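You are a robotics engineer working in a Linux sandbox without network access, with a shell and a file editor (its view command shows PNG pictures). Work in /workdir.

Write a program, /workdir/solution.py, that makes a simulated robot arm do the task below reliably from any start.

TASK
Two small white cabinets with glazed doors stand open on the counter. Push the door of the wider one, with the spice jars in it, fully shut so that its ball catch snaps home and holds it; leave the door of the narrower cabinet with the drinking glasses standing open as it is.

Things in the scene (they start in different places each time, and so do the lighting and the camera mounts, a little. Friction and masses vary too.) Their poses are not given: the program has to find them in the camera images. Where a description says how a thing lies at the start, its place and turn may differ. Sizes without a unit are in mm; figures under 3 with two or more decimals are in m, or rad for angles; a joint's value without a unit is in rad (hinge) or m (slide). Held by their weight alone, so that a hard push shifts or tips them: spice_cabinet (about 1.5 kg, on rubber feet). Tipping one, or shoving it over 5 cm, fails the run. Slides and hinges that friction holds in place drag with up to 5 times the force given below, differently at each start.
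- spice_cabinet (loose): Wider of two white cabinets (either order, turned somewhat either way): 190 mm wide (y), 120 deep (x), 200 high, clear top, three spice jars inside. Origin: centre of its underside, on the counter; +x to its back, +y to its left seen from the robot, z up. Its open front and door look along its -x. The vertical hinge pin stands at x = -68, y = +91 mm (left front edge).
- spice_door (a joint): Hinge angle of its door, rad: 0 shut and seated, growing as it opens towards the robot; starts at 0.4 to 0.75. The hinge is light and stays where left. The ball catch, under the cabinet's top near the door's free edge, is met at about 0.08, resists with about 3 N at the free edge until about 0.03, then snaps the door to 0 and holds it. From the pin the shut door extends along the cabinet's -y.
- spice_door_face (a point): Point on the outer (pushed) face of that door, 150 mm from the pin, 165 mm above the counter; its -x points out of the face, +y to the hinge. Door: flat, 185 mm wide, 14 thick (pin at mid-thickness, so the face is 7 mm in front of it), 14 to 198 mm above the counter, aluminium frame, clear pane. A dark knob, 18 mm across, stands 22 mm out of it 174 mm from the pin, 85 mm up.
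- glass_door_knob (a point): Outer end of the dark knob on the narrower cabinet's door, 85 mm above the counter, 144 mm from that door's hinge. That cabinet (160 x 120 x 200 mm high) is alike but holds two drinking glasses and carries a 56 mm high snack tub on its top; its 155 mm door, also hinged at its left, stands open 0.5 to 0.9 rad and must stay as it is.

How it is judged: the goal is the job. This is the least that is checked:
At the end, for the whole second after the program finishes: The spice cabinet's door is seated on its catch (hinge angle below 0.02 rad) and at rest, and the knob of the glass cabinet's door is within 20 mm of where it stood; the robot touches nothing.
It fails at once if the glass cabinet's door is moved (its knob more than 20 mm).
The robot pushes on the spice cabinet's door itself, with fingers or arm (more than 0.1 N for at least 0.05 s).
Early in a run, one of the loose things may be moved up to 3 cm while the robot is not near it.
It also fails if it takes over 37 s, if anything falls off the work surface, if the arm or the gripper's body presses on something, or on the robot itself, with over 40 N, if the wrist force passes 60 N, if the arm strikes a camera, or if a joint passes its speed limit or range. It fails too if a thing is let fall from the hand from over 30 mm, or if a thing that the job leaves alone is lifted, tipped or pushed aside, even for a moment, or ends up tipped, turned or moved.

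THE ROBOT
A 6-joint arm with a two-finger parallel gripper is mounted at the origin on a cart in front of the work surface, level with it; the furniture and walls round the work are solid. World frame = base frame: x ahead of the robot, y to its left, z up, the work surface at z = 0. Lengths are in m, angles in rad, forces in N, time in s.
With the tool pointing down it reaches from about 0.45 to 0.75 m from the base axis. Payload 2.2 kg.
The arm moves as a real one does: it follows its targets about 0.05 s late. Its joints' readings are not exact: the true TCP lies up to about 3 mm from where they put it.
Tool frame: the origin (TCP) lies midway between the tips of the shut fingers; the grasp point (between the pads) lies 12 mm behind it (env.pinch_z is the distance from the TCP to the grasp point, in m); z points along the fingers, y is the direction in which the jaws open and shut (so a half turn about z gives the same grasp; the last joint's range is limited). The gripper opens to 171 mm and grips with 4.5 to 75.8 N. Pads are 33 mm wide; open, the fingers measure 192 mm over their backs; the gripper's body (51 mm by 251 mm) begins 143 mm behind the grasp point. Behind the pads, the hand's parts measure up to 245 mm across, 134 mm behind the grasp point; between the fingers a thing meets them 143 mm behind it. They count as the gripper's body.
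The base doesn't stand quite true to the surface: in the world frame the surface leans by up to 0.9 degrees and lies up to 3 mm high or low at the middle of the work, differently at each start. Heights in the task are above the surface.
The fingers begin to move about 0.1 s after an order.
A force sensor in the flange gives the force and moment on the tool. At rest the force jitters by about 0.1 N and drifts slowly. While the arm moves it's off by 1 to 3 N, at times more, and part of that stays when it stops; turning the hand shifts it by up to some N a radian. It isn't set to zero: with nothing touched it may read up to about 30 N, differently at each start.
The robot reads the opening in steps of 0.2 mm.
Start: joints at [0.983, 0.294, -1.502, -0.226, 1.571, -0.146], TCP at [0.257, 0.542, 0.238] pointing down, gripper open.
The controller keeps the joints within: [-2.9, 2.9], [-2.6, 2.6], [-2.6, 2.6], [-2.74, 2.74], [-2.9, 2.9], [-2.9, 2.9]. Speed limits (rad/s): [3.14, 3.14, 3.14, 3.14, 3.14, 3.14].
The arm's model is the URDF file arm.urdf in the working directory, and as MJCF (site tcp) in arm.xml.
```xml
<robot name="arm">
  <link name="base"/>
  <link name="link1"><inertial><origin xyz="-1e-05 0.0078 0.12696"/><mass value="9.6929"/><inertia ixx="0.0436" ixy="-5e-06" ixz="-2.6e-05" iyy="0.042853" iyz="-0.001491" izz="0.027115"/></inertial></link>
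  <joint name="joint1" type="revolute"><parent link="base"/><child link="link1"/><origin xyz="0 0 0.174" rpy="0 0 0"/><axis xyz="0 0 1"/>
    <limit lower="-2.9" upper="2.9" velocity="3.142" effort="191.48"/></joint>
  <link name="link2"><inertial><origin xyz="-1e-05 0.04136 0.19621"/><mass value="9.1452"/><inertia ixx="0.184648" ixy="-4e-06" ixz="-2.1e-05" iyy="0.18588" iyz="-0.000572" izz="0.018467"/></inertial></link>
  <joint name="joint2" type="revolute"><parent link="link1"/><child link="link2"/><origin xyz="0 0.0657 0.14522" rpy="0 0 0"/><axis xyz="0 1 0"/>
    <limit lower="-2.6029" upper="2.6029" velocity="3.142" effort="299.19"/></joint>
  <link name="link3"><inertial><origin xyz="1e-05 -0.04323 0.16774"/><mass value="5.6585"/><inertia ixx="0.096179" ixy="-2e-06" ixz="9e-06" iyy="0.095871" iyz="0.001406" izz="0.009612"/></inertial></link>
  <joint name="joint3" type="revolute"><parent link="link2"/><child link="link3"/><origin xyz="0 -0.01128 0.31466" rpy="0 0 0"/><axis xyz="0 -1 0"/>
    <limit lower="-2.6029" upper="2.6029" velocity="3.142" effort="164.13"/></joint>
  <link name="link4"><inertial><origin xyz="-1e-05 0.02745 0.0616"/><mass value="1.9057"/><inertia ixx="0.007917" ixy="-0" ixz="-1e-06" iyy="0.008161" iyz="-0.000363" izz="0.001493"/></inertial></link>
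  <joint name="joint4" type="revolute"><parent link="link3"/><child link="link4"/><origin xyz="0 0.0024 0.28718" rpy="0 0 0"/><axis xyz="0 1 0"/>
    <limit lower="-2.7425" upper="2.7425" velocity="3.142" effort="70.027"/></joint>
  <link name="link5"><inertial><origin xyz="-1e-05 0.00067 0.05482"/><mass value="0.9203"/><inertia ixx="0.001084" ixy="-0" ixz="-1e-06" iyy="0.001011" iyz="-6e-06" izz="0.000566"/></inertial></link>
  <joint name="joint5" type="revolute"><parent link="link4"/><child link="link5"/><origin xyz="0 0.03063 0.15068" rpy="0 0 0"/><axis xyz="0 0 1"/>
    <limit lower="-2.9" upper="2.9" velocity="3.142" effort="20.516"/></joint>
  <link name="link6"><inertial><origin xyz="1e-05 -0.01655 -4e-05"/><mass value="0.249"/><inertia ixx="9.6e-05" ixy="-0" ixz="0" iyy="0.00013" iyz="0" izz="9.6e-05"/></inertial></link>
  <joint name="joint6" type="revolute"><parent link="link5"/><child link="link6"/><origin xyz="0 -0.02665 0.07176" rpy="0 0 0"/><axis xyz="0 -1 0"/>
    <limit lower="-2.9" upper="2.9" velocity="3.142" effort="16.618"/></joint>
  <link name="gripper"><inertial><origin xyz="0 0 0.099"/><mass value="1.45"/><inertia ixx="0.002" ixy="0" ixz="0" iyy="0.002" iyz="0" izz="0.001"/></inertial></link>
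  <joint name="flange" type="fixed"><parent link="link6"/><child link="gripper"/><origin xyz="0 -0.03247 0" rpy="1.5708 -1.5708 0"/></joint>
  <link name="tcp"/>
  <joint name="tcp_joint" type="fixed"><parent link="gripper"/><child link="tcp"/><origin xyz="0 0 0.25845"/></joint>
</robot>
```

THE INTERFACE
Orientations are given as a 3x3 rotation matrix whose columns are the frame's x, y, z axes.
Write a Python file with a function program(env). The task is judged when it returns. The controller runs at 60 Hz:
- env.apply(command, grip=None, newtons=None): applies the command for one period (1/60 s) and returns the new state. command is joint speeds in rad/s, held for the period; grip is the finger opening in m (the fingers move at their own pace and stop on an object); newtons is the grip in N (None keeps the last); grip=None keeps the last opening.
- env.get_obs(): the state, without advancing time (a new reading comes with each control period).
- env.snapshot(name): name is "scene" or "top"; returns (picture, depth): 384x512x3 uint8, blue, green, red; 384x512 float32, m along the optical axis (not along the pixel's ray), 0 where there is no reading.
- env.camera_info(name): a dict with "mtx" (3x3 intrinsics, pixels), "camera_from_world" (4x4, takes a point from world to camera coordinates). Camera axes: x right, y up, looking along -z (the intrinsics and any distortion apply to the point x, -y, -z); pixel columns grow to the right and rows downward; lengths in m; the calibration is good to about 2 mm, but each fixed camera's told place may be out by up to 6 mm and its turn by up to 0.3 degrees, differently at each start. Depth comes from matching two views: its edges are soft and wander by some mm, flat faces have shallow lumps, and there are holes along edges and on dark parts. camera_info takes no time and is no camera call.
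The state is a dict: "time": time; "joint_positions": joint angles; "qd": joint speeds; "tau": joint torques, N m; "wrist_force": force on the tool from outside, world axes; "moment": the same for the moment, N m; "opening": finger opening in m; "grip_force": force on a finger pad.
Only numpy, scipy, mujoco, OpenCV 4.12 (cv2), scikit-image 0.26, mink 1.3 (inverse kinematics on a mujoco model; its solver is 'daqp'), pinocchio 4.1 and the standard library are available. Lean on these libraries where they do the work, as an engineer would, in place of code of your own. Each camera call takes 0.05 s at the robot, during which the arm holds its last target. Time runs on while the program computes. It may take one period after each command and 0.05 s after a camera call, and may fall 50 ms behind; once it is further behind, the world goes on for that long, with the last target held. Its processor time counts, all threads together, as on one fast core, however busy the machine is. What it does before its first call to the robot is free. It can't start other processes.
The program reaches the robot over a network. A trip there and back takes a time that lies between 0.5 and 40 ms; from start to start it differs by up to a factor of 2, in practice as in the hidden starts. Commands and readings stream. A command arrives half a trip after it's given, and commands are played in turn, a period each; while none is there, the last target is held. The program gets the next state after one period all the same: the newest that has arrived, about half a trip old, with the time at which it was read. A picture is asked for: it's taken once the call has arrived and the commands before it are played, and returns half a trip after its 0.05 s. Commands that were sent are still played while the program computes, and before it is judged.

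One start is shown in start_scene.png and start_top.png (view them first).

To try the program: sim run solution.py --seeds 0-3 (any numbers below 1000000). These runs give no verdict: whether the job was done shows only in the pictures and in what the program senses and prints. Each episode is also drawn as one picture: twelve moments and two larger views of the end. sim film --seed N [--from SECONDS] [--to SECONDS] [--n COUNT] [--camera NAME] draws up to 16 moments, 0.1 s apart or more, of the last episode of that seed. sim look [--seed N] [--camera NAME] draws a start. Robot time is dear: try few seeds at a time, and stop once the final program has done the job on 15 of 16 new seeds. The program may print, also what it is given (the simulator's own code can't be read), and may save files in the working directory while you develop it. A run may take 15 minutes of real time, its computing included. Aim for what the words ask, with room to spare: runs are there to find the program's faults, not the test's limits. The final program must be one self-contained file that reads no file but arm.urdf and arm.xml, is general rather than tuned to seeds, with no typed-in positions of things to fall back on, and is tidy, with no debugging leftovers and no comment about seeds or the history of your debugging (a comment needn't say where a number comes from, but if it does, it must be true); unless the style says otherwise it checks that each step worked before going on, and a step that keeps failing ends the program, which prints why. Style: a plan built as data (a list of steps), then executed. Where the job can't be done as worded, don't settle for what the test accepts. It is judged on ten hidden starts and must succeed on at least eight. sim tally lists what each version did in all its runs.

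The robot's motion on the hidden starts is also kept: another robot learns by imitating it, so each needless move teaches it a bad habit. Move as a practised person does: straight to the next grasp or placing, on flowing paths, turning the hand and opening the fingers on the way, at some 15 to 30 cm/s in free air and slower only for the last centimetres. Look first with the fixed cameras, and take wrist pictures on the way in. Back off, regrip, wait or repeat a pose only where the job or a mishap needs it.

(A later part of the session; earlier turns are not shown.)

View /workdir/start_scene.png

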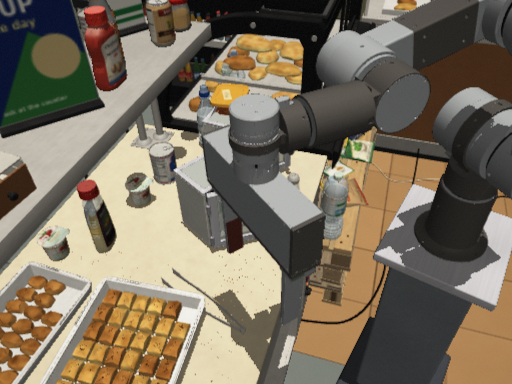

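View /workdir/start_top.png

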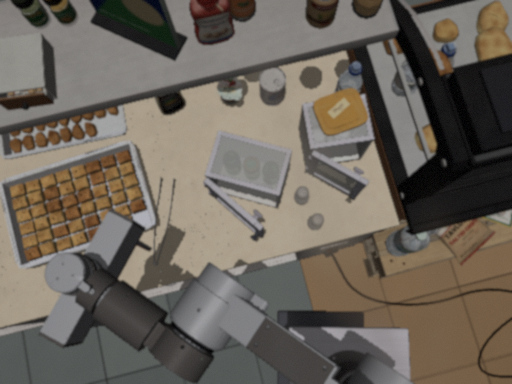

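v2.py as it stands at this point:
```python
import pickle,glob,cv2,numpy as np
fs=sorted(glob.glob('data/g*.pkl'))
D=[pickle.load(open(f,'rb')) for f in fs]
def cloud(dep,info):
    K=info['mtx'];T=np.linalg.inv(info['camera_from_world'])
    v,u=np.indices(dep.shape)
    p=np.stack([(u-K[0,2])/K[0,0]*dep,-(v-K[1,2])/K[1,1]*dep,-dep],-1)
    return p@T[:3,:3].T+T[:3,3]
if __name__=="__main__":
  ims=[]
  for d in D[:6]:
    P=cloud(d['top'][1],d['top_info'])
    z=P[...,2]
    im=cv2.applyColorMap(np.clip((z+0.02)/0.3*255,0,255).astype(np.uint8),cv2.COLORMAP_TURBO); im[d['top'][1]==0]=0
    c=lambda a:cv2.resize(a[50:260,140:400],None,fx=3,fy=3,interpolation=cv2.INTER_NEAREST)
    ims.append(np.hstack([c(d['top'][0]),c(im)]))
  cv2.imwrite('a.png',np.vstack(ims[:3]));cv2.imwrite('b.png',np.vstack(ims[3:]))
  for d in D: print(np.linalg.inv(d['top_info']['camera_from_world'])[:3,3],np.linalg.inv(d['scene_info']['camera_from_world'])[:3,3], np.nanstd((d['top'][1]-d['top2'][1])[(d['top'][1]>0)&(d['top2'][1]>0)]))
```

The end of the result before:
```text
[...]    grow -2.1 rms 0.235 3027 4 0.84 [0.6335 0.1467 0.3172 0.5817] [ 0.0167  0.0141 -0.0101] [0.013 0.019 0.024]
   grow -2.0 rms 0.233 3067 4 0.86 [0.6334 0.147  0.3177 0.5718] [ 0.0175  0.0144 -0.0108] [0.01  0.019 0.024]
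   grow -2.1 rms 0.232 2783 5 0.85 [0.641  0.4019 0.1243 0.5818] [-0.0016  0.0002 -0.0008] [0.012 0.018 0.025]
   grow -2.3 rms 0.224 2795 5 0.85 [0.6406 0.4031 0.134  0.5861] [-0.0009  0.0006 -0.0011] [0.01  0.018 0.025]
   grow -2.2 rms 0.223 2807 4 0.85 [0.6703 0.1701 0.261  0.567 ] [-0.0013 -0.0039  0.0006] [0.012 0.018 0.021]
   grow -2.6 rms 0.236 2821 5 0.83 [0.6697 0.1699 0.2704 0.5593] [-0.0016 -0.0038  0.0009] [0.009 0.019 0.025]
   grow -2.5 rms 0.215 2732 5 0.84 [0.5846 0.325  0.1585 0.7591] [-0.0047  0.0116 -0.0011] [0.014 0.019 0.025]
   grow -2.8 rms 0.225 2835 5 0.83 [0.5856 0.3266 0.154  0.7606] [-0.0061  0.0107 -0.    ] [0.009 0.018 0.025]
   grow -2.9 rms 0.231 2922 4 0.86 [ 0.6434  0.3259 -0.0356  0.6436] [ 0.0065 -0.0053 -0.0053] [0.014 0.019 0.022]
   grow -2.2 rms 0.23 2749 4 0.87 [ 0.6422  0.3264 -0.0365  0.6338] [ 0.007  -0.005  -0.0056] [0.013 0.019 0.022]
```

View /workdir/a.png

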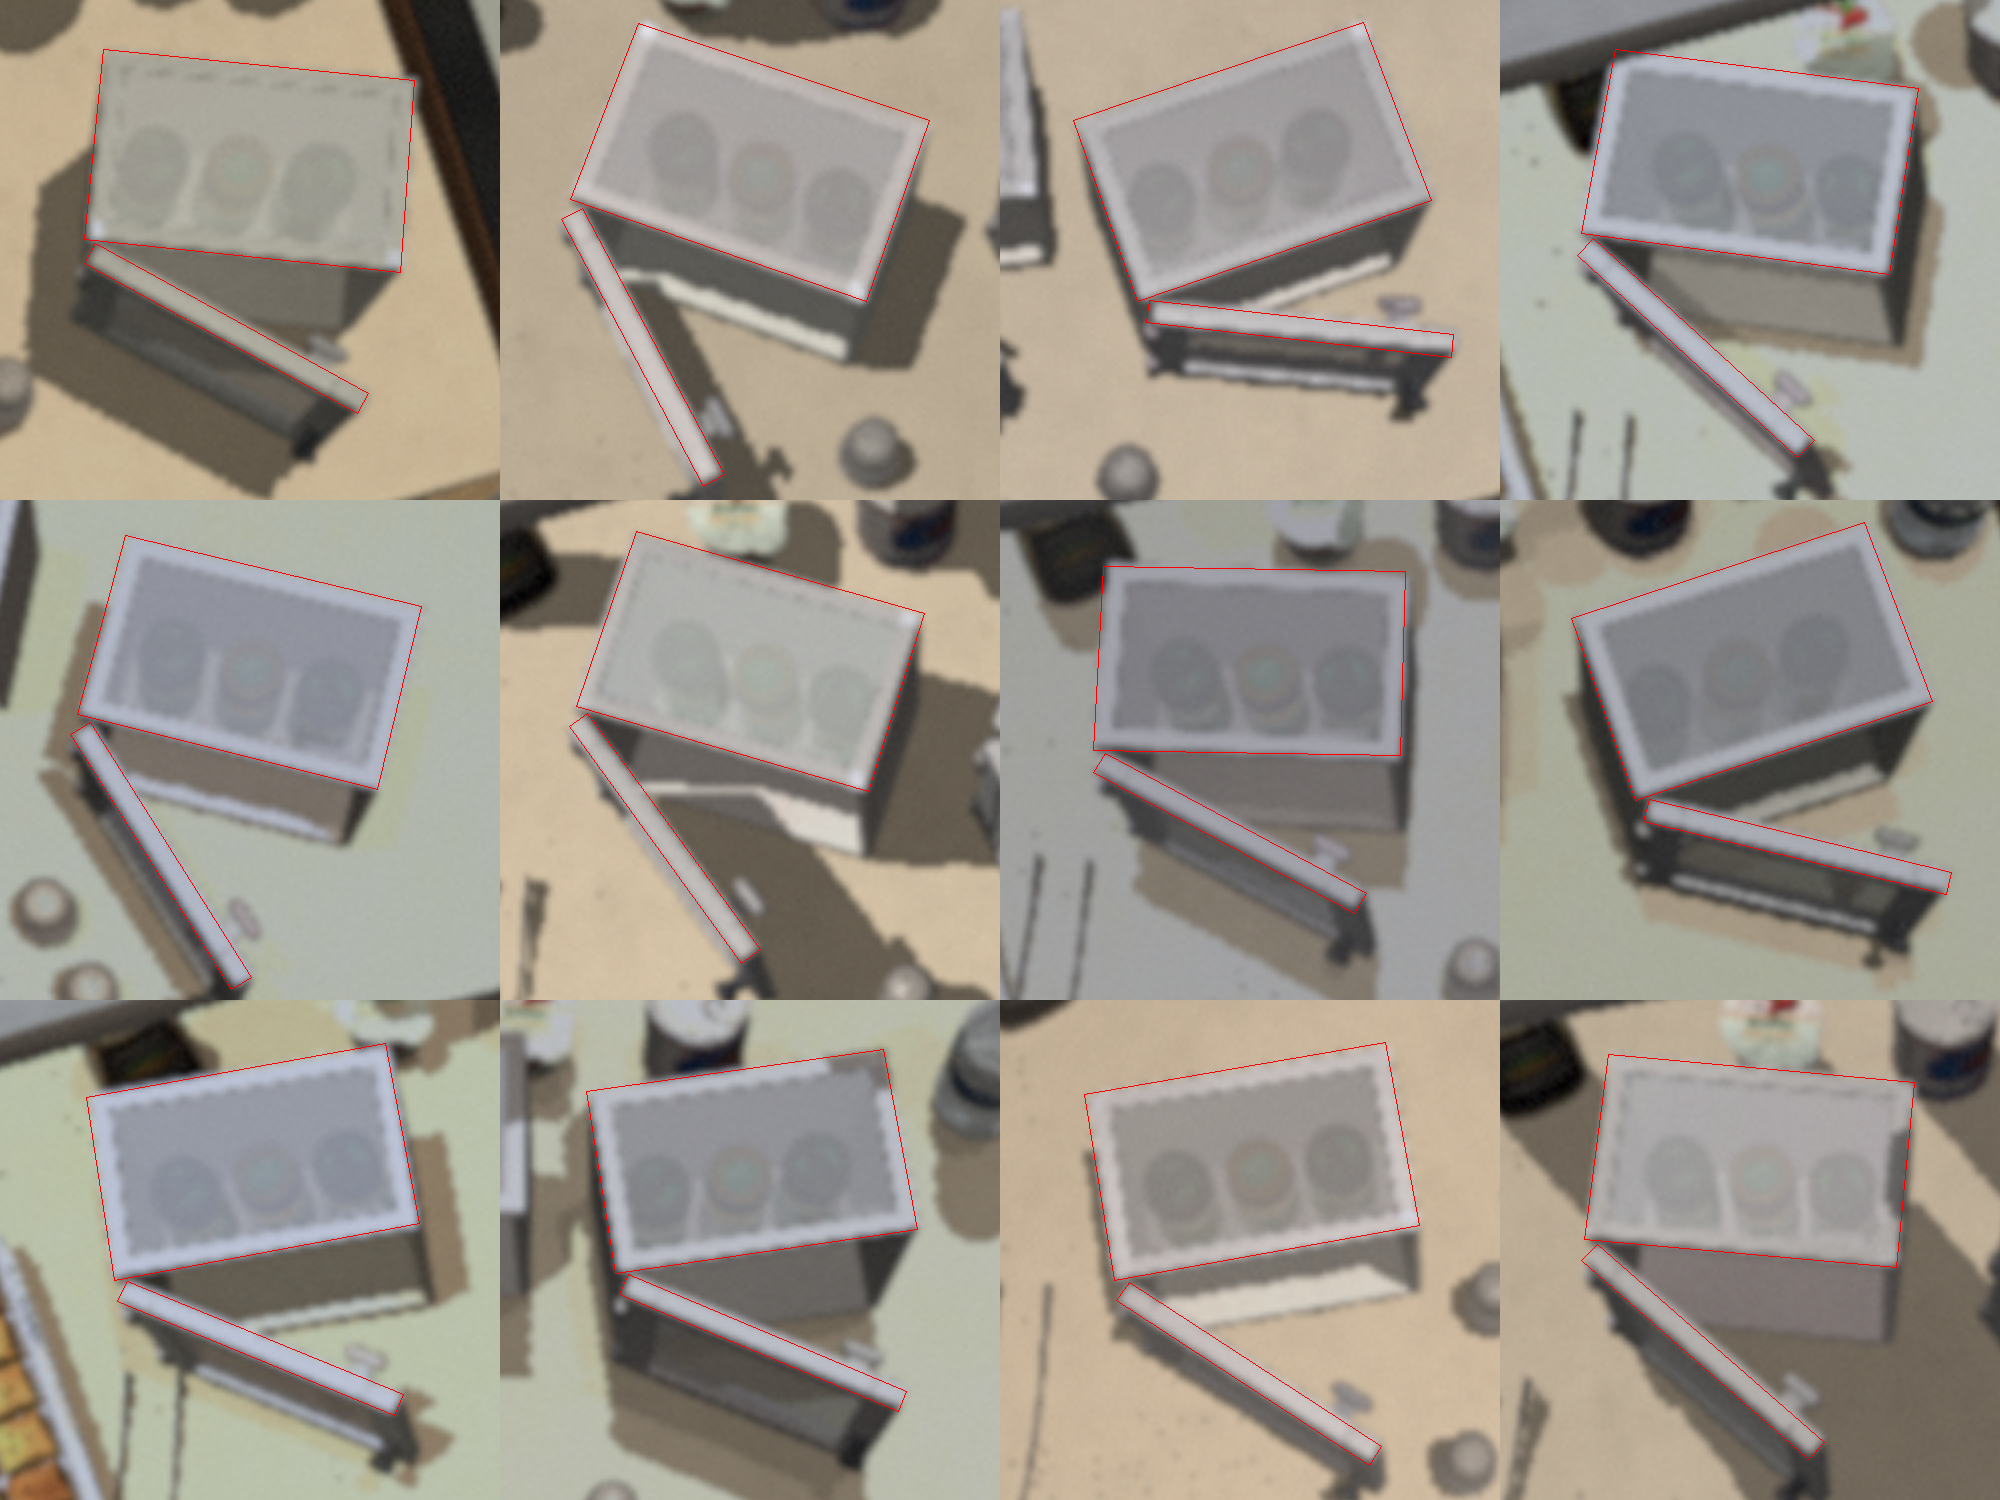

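```bash
cd /workdir; cat > solution.py <<'E'
"""Push the spice cabinet's door shut with the closed fingertips.

The top camera gives the cabinet's pose and door angle. The fingertips follow the
door's arc, and the wrist force tells when the ball catch has taken the door.
"""
from dataclasses import dataclass

import cv2
import mink
import mujoco
import numpy as np
from scipy.optimize import least_squares
from scipy.spatial import cKDTree
from scipy.spatial.transform import Rotation, Slerp
from scipy.special import expit

DT = 1 / 60
UP = np.array([0.0, 0.0, 1.0])

# The spice cabinet, in its own frame.
CABINET_HALF = np.array([0.060, 0.095])
CABINET_HEIGHT = 0.200
HINGE = np.array([-0.068, 0.091])
DOOR_WIDTH = 0.185
DOOR_HALF_THICKNESS = 0.007
CATCH_ANGLE = 0.08

# Searching the depth picture.
WORK_AREA = np.array([[0.25, -0.45], [0.90, 0.60]])
CELL = 0.005
MIN_MATCH = 0.5

# Pushing far from the pin and just above the knob keeps the tipping moment small.
PUSH_RADIUS = 0.160
PUSH_HEIGHT = 0.135
HAND_TILT = np.radians(22)
FINGER_HALF_WIDTH = 0.0165
STANDOFF = np.array([0.050, 0.030])  # in front of and above the pushed point
CLEARANCE = 0.030

TRAVEL_SPEED = 0.28
SWING_SPEED = 0.13
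LATCH_SPEED = 0.02
ACCELERATION = 0.7
MAX_JOINT_SPEED = 2.0
GRIP_NEWTONS = 15


class StepFailed(Exception):
    pass


def turn(angle):
    c, s = np.cos(angle), np.sin(angle)
    return np.array([[c, -s], [s, c]])


def smoothstep(u):
    u = np.clip(u, 0, 1)
    return u * u * (3 - 2 * u)


def box_distance(points, half):
    """Signed distance from points to a box centred on the origin."""
    excess = np.abs(points) - half
    return np.linalg.norm(np.maximum(excess, 0), axis=-1) + np.minimum(excess.max(axis=-1), 0)


# ---------------------------------------------------------------- seeing

@dataclass
class Cabinet:
    """Pose of the spice cabinet on the counter and the angle of its door."""
    x: float
    y: float
    yaw: float
    door: float

    @property
    def centre(self):
        return np.array([self.x, self.y])

    @property
    def pin(self):
        return self.centre + turn(self.yaw) @ HINGE

    def inward(self, angle):
        """Direction in which the door is pushed when it stands at angle."""
        return np.array([np.cos(self.yaw - angle), np.sin(self.yaw - angle), 0.0])

    def outline_distance(self, xy):
        """Signed distance to the cabinet and its door as seen from above."""
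        body = (xy - self.centre) @ turn(self.yaw)
        door = (xy - self.pin) @ turn(self.yaw - self.door) + [0, DOOR_WIDTH / 2]
        return np.minimum(box_distance(body, CABINET_HALF),
                          box_distance(door, [DOOR_HALF_THICKNESS, DOOR_WIDTH / 2]))


class View:
    """One depth picture from the top camera, as points in the world."""

    def __init__(self, depth, info, counter=None):
        mtx, pose = info["mtx"], np.linalg.inv(info["camera_from_world"])
        rows, cols = np.nonzero(depth)
        rays = np.c_[(cols - mtx[0, 2]) / mtx[0, 0], (mtx[1, 2] - rows) / mtx[1, 1], -np.ones(len(rows))]
        eye = pose[:3, 3]
        self.points = eye + (rays * depth[rows, cols, None]) @ pose[:3, :3].T
        self.counter = self.fit_counter() if counter is None else counter
        self.height = self.points[:, 2] - self.counter_z(self.points[:, :2])

        # A ray that gets down to the level of the cabinet's top either stops there (solid)
        # or passes on. Rays stopped higher up, by the tub or the arm, say nothing.
        reach = (self.height < CABINET_HEIGHT + 0.02) & (self.height > -0.05)
        height, eye_height = self.height[reach], eye[2] - self.counter_z(eye[:2])
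        share = (eye_height - CABINET_HEIGHT) / (eye_height - height)
        self.xy = eye[:2] + (self.points[reach, :2] - eye[:2]) * share[:, None]
        self.solid = height > CABINET_HEIGHT - 0.015

    def counter_z(self, xy):
        return xy @ self.counter[:2] + self.counter[2]

    def fit_counter(self):
        points = self.points[::7]
        points = points[np.all((points[:, :2] > WORK_AREA[0]) & (points[:, :2] < WORK_AREA[1]), 1)]
        basis = np.c_[points[:, :2], np.ones(len(points))]
        plane = np.zeros(3)
        for tolerance in (0.03, 0.012, 0.006):
            flat = np.abs(basis @ plane - points[:, 2]) < tolerance
            plane = np.linalg.lstsq(basis[flat], points[flat, 2], rcond=None)[0]
        return plane

    def match_top(self, area, yaws):
        """Best coarse pose of the wide cabinet's bare top, and its share of a perfect match."""
        half = 25
        shape = np.ceil((area[1] - area[0]) / CELL).astype(int) + 2 * half + 1
        cells = np.rint((self.xy - area[0]) / CELL).astype(int) + half
        keep = np.all((cells >= 0) & (cells < shape), 1)
        grid = np.zeros(shape, np.float32)
        grid[tuple(cells[keep].T)] = np.where(self.solid[keep], 1, -1)
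        offsets = (np.indices((2 * half + 1,) * 2).transpose(1, 2, 0) - half) * CELL
        matches = []
        for yaw in yaws:
            distance = box_distance(offsets @ turn(yaw), CABINET_HALF)
            template = np.select([distance < 0, distance < 0.015], [1, -1]).astype(np.float32)
            _, score, _, (col, row) = cv2.minMaxLoc(cv2.matchTemplate(grid, template, cv2.TM_CCORR))
            x, y = area[0] + CELL * np.array([row, col])
            matches.append((Cabinet(x, y, yaw, 0.0), score / np.abs(template).sum()))
        return max(matches, key=lambda match: match[1])

    def match_door(self, cabinet):
        """Coarse door angle: the direction from the pin in which the door's top edge lies."""
        local = (self.xy - cabinet.pin) @ turn(cabinet.yaw)
        radius = np.hypot(*local.T)
        ring = (radius > 0.05) & (radius < DOOR_WIDTH) & (local[:, 0] < 0.005) & (local[:, 1] < 0)
        bearing = np.arctan2(-local[ring, 0], -local[ring, 1])
        angles = np.arange(0, 0.95, 0.02)
        on_door = np.abs(bearing - angles[:, None]) * radius[ring] < DOOR_HALF_THICKNESS
        return angles[np.argmax(on_door @ np.where(self.solid[ring], 1.0, -0.5))]

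    def refine(self, cabinet):
        """Fit pose and door angle to the edges; the fifth unknown is how far soft edges shrink."""
        near = np.flatnonzero(np.abs(self.xy - cabinet.centre).max(1) < 0.27)
        near = near[np.abs(cabinet.outline_distance(self.xy[near])) < 0.012]
        xy, solid = self.xy[near], self.solid[near]

        def misfit(p):
            return expit(-(Cabinet(*p[:4]).outline_distance(xy) + p[4]) / 0.002) - solid

        fit = least_squares(misfit, [cabinet.x, cabinet.y, cabinet.yaw, cabinet.door, 0.002],
                            x_scale=[1, 1, 10, 10, 1], ftol=1e-3, max_nfev=12)
        return Cabinet(*fit.x[:4])

    def find_cabinet(self, last_seen=None):
        if last_seen is None:
            area, yaws = WORK_AREA, np.linspace(-0.8, 0.8, 21)
        else:
            area = last_seen.centre + np.array([[-0.05], [0.05]])
            yaws = last_seen.yaw + np.linspace(-0.24, 0.24, 9)
        cabinet, score = self.match_top(area, yaws)
        if score < MIN_MATCH:
            raise StepFailed(f"the spice cabinet is not in view (match {score:.2f})")
        cabinet.door = self.match_door(cabinet)
        return self.refine(cabinet)

    def obstacles(self, tcp):
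        """Things standing on the counter, filled in downwards, without the hand at tcp."""
        keep = ((self.height > 0.04) & (self.height < 0.27)
                & (np.linalg.norm(self.points[:, :2] - tcp[:2], axis=1) > 0.13)
                & (np.abs(self.points[:, :2] - tcp[:2]).max(1) < 0.8))
        tops = np.unique(np.rint(self.points[keep] / CELL).astype(int), axis=0) * CELL
        return cKDTree(np.vstack([tops - drop * UP for drop in (0, 0.025, 0.05, 0.075)]))


# ---------------------------------------------------------------- moving

class Path:
    """Tool poses along a line, looked up by the distance travelled."""

    def __init__(self, positions, rotations):
        self.positions, self.rotations = positions, rotations
        self.distances = np.r_[0, np.cumsum(np.linalg.norm(np.diff(positions, axis=0), axis=1))]
        self.length = self.distances[-1]
        self.slerp = Slerp(self.distances, rotations)

    @classmethod
    def curve(cls, controls, first, last):
        """Cubic Bezier curve, along which the hand turns from first to last."""
        u = np.linspace(0, 1, 120)[:, None]
        positions = np.c_[(1 - u) ** 3, 3 * u * (1 - u) ** 2, 3 * u * u * (1 - u), u ** 3] @ np.array(controls)
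        return cls(positions, Slerp([0, 1], Rotation.concatenate([first, last]))(u[:, 0]))

    def at(self, distance):
        distance = np.clip(distance, 0, self.length)
        return np.array([np.interp(distance, self.distances, axis) for axis in self.positions.T]), self.slerp(distance)

    def clearance(self, obstacles):
        """Least gap between the obstacles and the shut fingers or the underside of the gripper's body."""
        fingers = [[0, 0, z] for z in np.linspace(-0.01, -0.14, 6)]
        body = [[x, y, -0.165] for x in (-0.01, 0.01) for y in np.linspace(-0.11, 0.11, 7)]
        hand = np.einsum("nij,kj->nki", self.rotations[::3].as_matrix(), fingers + body) + self.positions[::3, None]
        return min(obstacles.query(hand.reshape(-1, 3), distance_upper_bound=0.06)[0].min(), 0.06) - 0.02


class Arm:
    """Streams tool poses to the robot as joint speeds."""

    def __init__(self, env):
        model = mujoco.MjModel.from_xml_path("arm.xml")
        self.env = env
        self.target = mink.Configuration(model)
        self.task = mink.FrameTask("tcp", "site", position_cost=1.0, orientation_cost=0.3)
        speeds = {model.joint(i).name: MAX_JOINT_SPEED for i in range(model.njnt)}
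        self.limits = [mink.ConfigurationLimit(model), mink.VelocityLimit(model, speeds)]
        self.state = env.get_obs()
        self.target.update(self.state["joint_positions"])

    def pose(self):
        """The commanded pose of the tool."""
        pose = self.target.get_transform_frame_to_world("tcp", "site")
        return pose.translation(), Rotation.from_matrix(pose.rotation().as_matrix())

    def step(self, position, rotation):
        self.task.set_target(mink.SE3.from_rotation_and_translation(mink.SO3.from_matrix(rotation.as_matrix()), position))
        speeds = mink.solve_ik(self.target, [self.task], DT, "daqp", damping=1e-6, limits=self.limits)
        self.target.integrate_inplace(speeds, DT)
        self.state = self.env.apply(speeds, grip=0.0, newtons=GRIP_NEWTONS)
        if np.linalg.norm(self.pose()[0] - position) > 0.01:
            raise StepFailed("the arm cannot follow the path")

    def travel(self, path, top_speed, until=None, end_speed=0.0):
        """Go from rest along path, up to the distance until, yielding the distance after each period."""
        until = path.length if until is None else until
        distance = speed = 0.0
        while distance < until:
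            braking = np.sqrt(end_speed ** 2 + 2 * ACCELERATION * (until - distance)) - ACCELERATION * DT / 2
            speed = min(speed + ACCELERATION * DT, top_speed, max(braking, end_speed, 0.005))
            distance += speed * DT
            self.step(*path.at(distance))
            yield distance


# ---------------------------------------------------------------- the job

class Job:
    def __init__(self, env):
        self.env = env
        self.arm = Arm(env)
        self.view = None
        self.cabinet = None

    def push_poses(self, angles):
        """Tool poses in which the fingertips' leading edge lies on the door's face at these angles."""
        headings = self.cabinet.yaw - angles
        lead = DOOR_HALF_THICKNESS + FINGER_HALF_WIDTH * np.cos(HAND_TILT)
        xy = self.cabinet.pin + np.array([turn(heading) @ [-lead, -PUSH_RADIUS] for heading in headings])
        upright = Rotation.from_euler("y", np.pi - HAND_TILT)
        rotations = Rotation.from_rotvec(headings[:, None] * UP) * upright
        options = [rotations, rotations * Rotation.from_euler("z", np.pi)]
        now = self.arm.pose()[1]
        rotations = min(options, key=lambda option: (option[0] * now.inv()).magnitude())
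        return np.c_[xy, self.view.counter_z(xy) + PUSH_HEIGHT], rotations

    def look(self):
        _, depth = self.env.snapshot("top")
        self.view = View(depth, self.env.camera_info("top"), self.view.counter if self.view else None)
        self.cabinet = self.view.find_cabinet(self.cabinet)
        print(self.cabinet)

    def reach(self):
        start, first = self.arm.pose()
        positions, rotations = self.push_poses(np.array([self.cabinet.door]))
        back = -self.cabinet.inward(self.cabinet.door)
        goal = positions[0] + STANDOFF[0] * back + STANDOFF[1] * UP
        obstacles = self.view.obstacles(start)
        paths = [Path.curve([start, start + (goal - start) / 3 + 0.3 * lift * UP, goal + swing * back + lift * UP, goal], first, rotations[0])
                 for swing in (0.03, 0.08, 0.13) for lift in (0.04, 0.08, 0.12, 0.17)]
        paths.sort(key=lambda path: path.length)
        gaps = [path.clearance(obstacles) for path in paths]
        print(np.round(gaps, 3))
        path = paths[np.argmax(np.minimum(gaps, min(CLEARANCE, max(gaps) - 0.002)))]
        for _ in self.arm.travel(path, TRAVEL_SPEED):
            pass

    def push(self):
        start, first = self.arm.pose()
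        door = self.cabinet.door
        angles = np.linspace(door, -0.1, 80)
        positions, rotations = self.push_poses(angles)
        inward = self.cabinet.inward(door)
        lead = Path.curve([start, start + (positions[0] - start) / 3, positions[0] - 0.015 * inward, positions[0]], first, rotations[0])
        path = Path(np.vstack([lead.positions[:-1], positions]), Rotation.concatenate([lead.rotations[:-1], rotations]))
        marks = path.distances[-len(angles):]
        slow = np.interp(-0.2, -angles, marks)
        for distance in self.arm.travel(path, SWING_SPEED, slow, LATCH_SPEED):
            self.env.note(np.interp(distance, marks, angles), self.cabinet.inward(0))
        forces = []
        while distance < path.length:
            distance += LATCH_SPEED * DT
            self.arm.step(*path.at(distance))
            self.env.note(np.interp(distance, marks, angles), self.cabinet.inward(0))
            forces.append(-self.arm.state["wrist_force"] @ self.cabinet.inward(0))
            if len(forces) > 15 and forces[-1] - np.mean(forces[8:15]) > 5.2:
                break

    def withdraw(self):
        start, first = self.arm.pose()
        back = -self.cabinet.inward(0)
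        goal = start + 0.08 * back + 0.05 * UP
        for _ in self.arm.travel(Path.curve([start, start + 0.03 * back, goal - 0.02 * (back + UP), goal], first, first), 0.2):
            pass


def program(env):
    cv2.setNumThreads(1)
    job = Job(env)
    for step in (job.look, job.reach, job.look, job.push, job.withdraw, job.look):
        step()
E
cat > mkdev.sh <<'E'
# wraps solution.py with a recorder
cat solution.py > dev.py
cat >> dev.py <<'F'

_program = program
class Rec:
    def __init__(s, env): s.env=env; s.log=[]; s.pics=[]; s.notes=[]
    def __getattr__(s,k): return getattr(s.env,k)
    def apply(s,c,**k):
        o=s.env.apply(c,**k); s.log.append((np.array(c),o)); return o
    def snapshot(s,n):
        p=s.env.snapshot(n); s.pics.append((len(s.log),n,p,s.env.camera_info(n))); return p
    def note(s,*a): s.notes.append((len(s.log)-1,)+a)
def program(env):
    import pickle,time
    r=Rec(env)
    try: _program(r)
    finally:
        r.snapshot("scene")
        f=f"/workdir/data/r{time.time():.3f}.pkl"; print(f)
        pickle.dump((r.log,r.pics,r.notes),open(f,"wb"))
F
E
cat > dry.py <<'E'
# kinematic dry run on recorded pictures
import solution as S, numpy as np, time
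from v2 import D
class Env:
    def __init__(s,d): s.d=d; s.q=d['obs']['joint_positions'].copy(); s.Q=[]; s.V=[]
    def get_obs(s): return dict(joint_positions=s.q.copy(),wrist_force=np.zeros(3),time=len(s.Q)/60,opening=0)
    def apply(s,c,**k): s.q+=c/60; s.Q.append(s.q.copy()); s.V.append(c); return s.get_obs()
    def snapshot(s,n): return s.d[n]
    def camera_info(s,n): return s.d[n+'_info']
    def note(s,*a): pass
np.set_printoptions(precision=2,suppress=True,linewidth=170)
for d in D:
    e=Env(d); t=time.time(); j=S.Job(e); j.look(); j.reach(); j.push(); j.withdraw()
    Q=np.array(e.Q); print(len(Q)/60,Q.min(0),Q.max(0),np.abs(e.V).max(0),round(time.time()-t,2))
E
python dry.py
```

```text
Cabinet(x=np.float64(0.5884054720427776), y=np.float64(0.07208509750433928), yaw=np.float64(-0.12428405844024176), door=np.float64(0.4112050296395145))
[ 0.01  0.01 -0.    0.01  0.01 -0.01  0.01 -0.    0.01  0.    0.01  0.02]
Traceback (most recent call last):
  File "/workdir/dry.py", line 13, in <module>
    e=Env(d); t=time.time(); j=S.Job(e); j.look(); j.reach(); j.push(); j.withdraw()
                                                   ~~~~~~~^^
  File "/workdir/solution.py", line 301, in reach
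    for _ in self.arm.travel(path, TRAVEL_SPEED):
             ~~~~~~~~~~~~~~~^^^^^^^^^^^^^^^^^^^^
  File "/workdir/solution.py", line 258, in travel
    self.step(*path.at(distance))
    ~~~~~~~~~^^^^^^^^^^^^^^^^^^^^
  File "/workdir/solution.py", line 248, in step
    raise StepFailed("the arm cannot follow the path")
solution.StepFailed: the arm cannot follow the path
```

```bash
cd /workdir; cat > t2.py <<'E'
exec(open('dry.py').read().split('for d in D')[0])
for d in D:
    e=Env(d); j=S.Job(e); j.look()
    p0,r0=j.arm.pose()
    try: j.reach(); j.push()
    except S.StepFailed as x: print("FAIL",j.arm.pose()[0])
    Q=np.array(e.Q); print(len(Q)/60,Q.min(0),Q.max(0),np.abs(e.V).max(0))
    o=j.view.obstacles(p0); dd,i=o.query(p0); print(p0,dd,o.data[i])
print(r0.as_matrix())
E
python t2.py
```

```text
Cabinet(x=np.float64(0.5884054720427776), y=np.float64(0.07208509750433928), yaw=np.float64(-0.12428405844024176), door=np.float64(0.4112050296395145))
[ 0.01  0.01 -0.    0.01  0.01 -0.01  0.01 -0.    0.01  0.    0.01  0.02]
FAIL [0.39 0.08 0.19]
2.0166666666666666 [ 0.18 -0.5  -2.6  -0.89  1.31 -2.36] [ 0.98  0.29 -1.51 -0.18  1.57 -0.15] [0.67 0.86 1.04 1.93 0.21 1.8 ]
[0.25 0.54 0.23] 0.15389117310421296 [0.24 0.39 0.19]
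Cabinet(x=np.float64(0.6178545339781235), y=np.float64(0.27429414347600806), yaw=np.float64(-0.2970362857217224), door=np.float64(0.74024218942514))
[0.04 0.04 0.04 0.04 0.04 0.04 0.04 0.04 0.04 0.04 0.04 0.04]
4.983333333333333 [ 0.37  0.28 -2.24 -1.38  1.19 -2.61] [ 0.98  0.39 -1.45 -0.11  1.57 -0.15] [0.34 0.23 0.72 0.93 0.53 1.58]
[0.26 0.54 0.24] 0.13630916749940106 [0.37 0.61 0.24]
Cabinet(x=np.float64(0.5754312314229558), y=np.float64(0.1573826637904839), yaw=np.float64(0.32214006106579524), door=np.float64(0.45227347227112563))
[ 0.01 -0.    0.01  0.   -0.01 -0.    0.01 -0.   -0.01  0.01  0.01 -0.  ]
FAIL [0.37 0.11 0.21]
1.7833333333333334 [ 0.09 -0.62 -2.6  -0.71  1.51 -0.15] [ 0.98  0.3  -1.51 -0.22  1.57 -0.01] [0.8  0.76 1.03 0.55 0.09 0.31]
[0.25 0.54 0.23] 0.1423454340770697 [0.26 0.4  0.23]
Cabinet(x=np.float64(0.6637753218996867), y=np.float64(0.37820868472349656), yaw=np.float64(-0.1669387224200421), door=np.float64(0.6031861687391099))
[0.04 0.04 0.04 0.04 0.04 0.04 0.04 0.04 0.04 0.04 0.04 0.04]
4.8 [ 0.47  0.29 -1.92 -1.26  1.19 -2.64] [ 0.98  0.59 -1.41 -0.14  1.57 -0.15] [0.3  0.29 0.6  0.9  0.49 1.66]
[0.25 0.54 0.23] 0.13274824767332621 [0.39 0.54 0.21]
Cabinet(x=np.float64(0.5711306349985048), y=np.float64(0.1618512631659921), yaw=np.float64(-0.24414071168235368), door=np.float64(0.7665052806320011))
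[0.01 0.02 0.02 0.01 0.02 0.02 0.01 0.02 0.02 0.03 0.03 0.03]
5.45 [ 0.11 -0.11 -2.6  -1.68  1.19 -2.9 ] [ 0.98  0.31 -1.51  0.01  1.57 -0.15] [0.46 0.46 1.   1.2  0.36 1.29]
[0.25 0.54 0.23] 0.1325053128758854 [0.24 0.41 0.23]
Cabinet(x=np.float64(0.6472805818666291), y=np.float64(0.3108500925514571), yaw=np.float64(-0.32308901105656584), door=np.float64(0.6463670330273884))
[0.04 0.04 0.04 0.04 0.04 0.04 0.04 0.04 0.04 0.04 0.04 0.04]
4.9 [ 0.42  0.29 -2.06 -1.28  1.19 -2.53] [ 0.98  0.48 -1.41 -0.11  1.57 -0.15] [0.3  0.23 0.71 0.92 0.46 1.41]
[0.25 0.54 0.23] 0.16182067808360204 [0.32 0.69 0.24]
Cabinet(x=np.float64(0.640399998302369), y=np.float64(0.3533370238802225), yaw=np.float64(0.00219633887396639), door=np.float64(0.481176456955702))
[0.04 0.04 0.04 0.04 0.04 0.04 0.04 0.04 0.04 0.04 0.04 0.04]
4.8 [ 0.38  0.17 -2.12 -1.38  1.22 -2.89] [ 0.98  0.52 -1.51 -0.19  1.57 -0.15] [0.34 0.33 0.82 1.34 0.42 1.98]
[0.25 0.54 0.23] 0.13135776516591094 [0.31 0.66 0.21]
Cabinet(x=np.float64(0.6333696762911551), y=np.float64(0.1469873811212651), yaw=np.float64(0.3176648572361648), door=np.float64(0.571991770675674))
[0.04 0.04 0.04 0.04 0.04 0.04 0.04 0.04 0.04 0.04 0.04 0.04]
FAIL [0.43 0.09 0.18]
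1.95 [ 0.08 -0.38 -2.6  -1.09  1.48 -0.15] [ 0.98  0.3  -1.51 -0.22  1.57  0.17] [0.68 0.69 1.01 0.9  0.16 0.74]
[0.25 0.54 0.23] 0.13397789864601528 [0.12 0.55 0.21]
Cabinet(x=np.float64(0.6406286140488314), y=np.float64(0.40312844848168716), yaw=np.float64(0.1340786043912889), door=np.float64(0.585936220597139))
[0.04 0.04 0.04 0.04 0.04 0.04 0.04 0.04 0.04 0.04 0.04 0.04]
4.816666666666666 [ 0.43  0.23 -2.06 -1.35  1.21 -2.9 ] [ 0.98  0.58 -1.5  -0.19  1.57 -0.15] [0.34 0.3  0.84 1.37 0.48 2.  ]
[0.26 0.54 0.24] 0.13013731040355903 [0.18 0.43 0.24]
Cabinet(x=np.float64(0.6697325012458377), y=np.float64(0.16989517556409675), yaw=np.float64(0.27050795496558133), door=np.float64(0.5595355128161481))
[0.04 0.04 0.04 0.04 0.04 0.04 0.04 0.04 0.04 0.04 0.04 0.04]
5.633333333333334 [-0.1  -0.22 -2.57 -1.58  1.41 -0.44] [ 0.98  0.47 -1.51 -0.22  1.74  0.41] [0.6  0.71 0.94 1.14 0.42 1.11]
[0.25 0.54 0.23] 0.12959729430375969 [0.33 0.65 0.23]
Cabinet(x=np.float64(0.585632298622596), y=np.float64(0.32660917532802164), yaw=np.float64(0.15397625662676967), door=np.float64(0.7599879580540327))
[0.03 0.03 0.03 0.03 0.03 0.04 0.03 0.03 0.04 0.03 0.04 0.04]
FAIL [0.51 0.25 0.13]
4.383333333333334 [ 0.35  0.02 -2.41 -1.54  1.19 -2.9 ] [ 0.98  0.4  -1.5  -0.2   1.57 -0.15] [0.4  0.39 1.06 1.15 0.43 1.87]
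[0.26 0.54 0.24] 0.13146154265055773 [0.12 0.56 0.23]
Cabinet(x=np.float64(0.6422336390417752), y=np.float64(0.32637548081730305), yaw=np.float64(-0.036224322065111496), door=np.float64(0.6342148787649685))
[0.04 0.04 0.04 0.04 0.04 0.04 0.04 0.04 0.04 0.04 0.04 0.04]
4.95 [ 0.34  0.21 -2.17 -1.41  1.19 -2.88] [ 0.98  0.51 -1.51 -0.18  1.57 -0.15] [0.35 0.25 0.75 1.06 0.51 1.79]
[0.25 0.54 0.23] 0.14527262047920883 [0.25 0.4  0.21]
[[ 0.43  0.9  -0.01]
 [ 0.9  -0.43 -0.01]
 [-0.02 -0.   -1.  ]]
```

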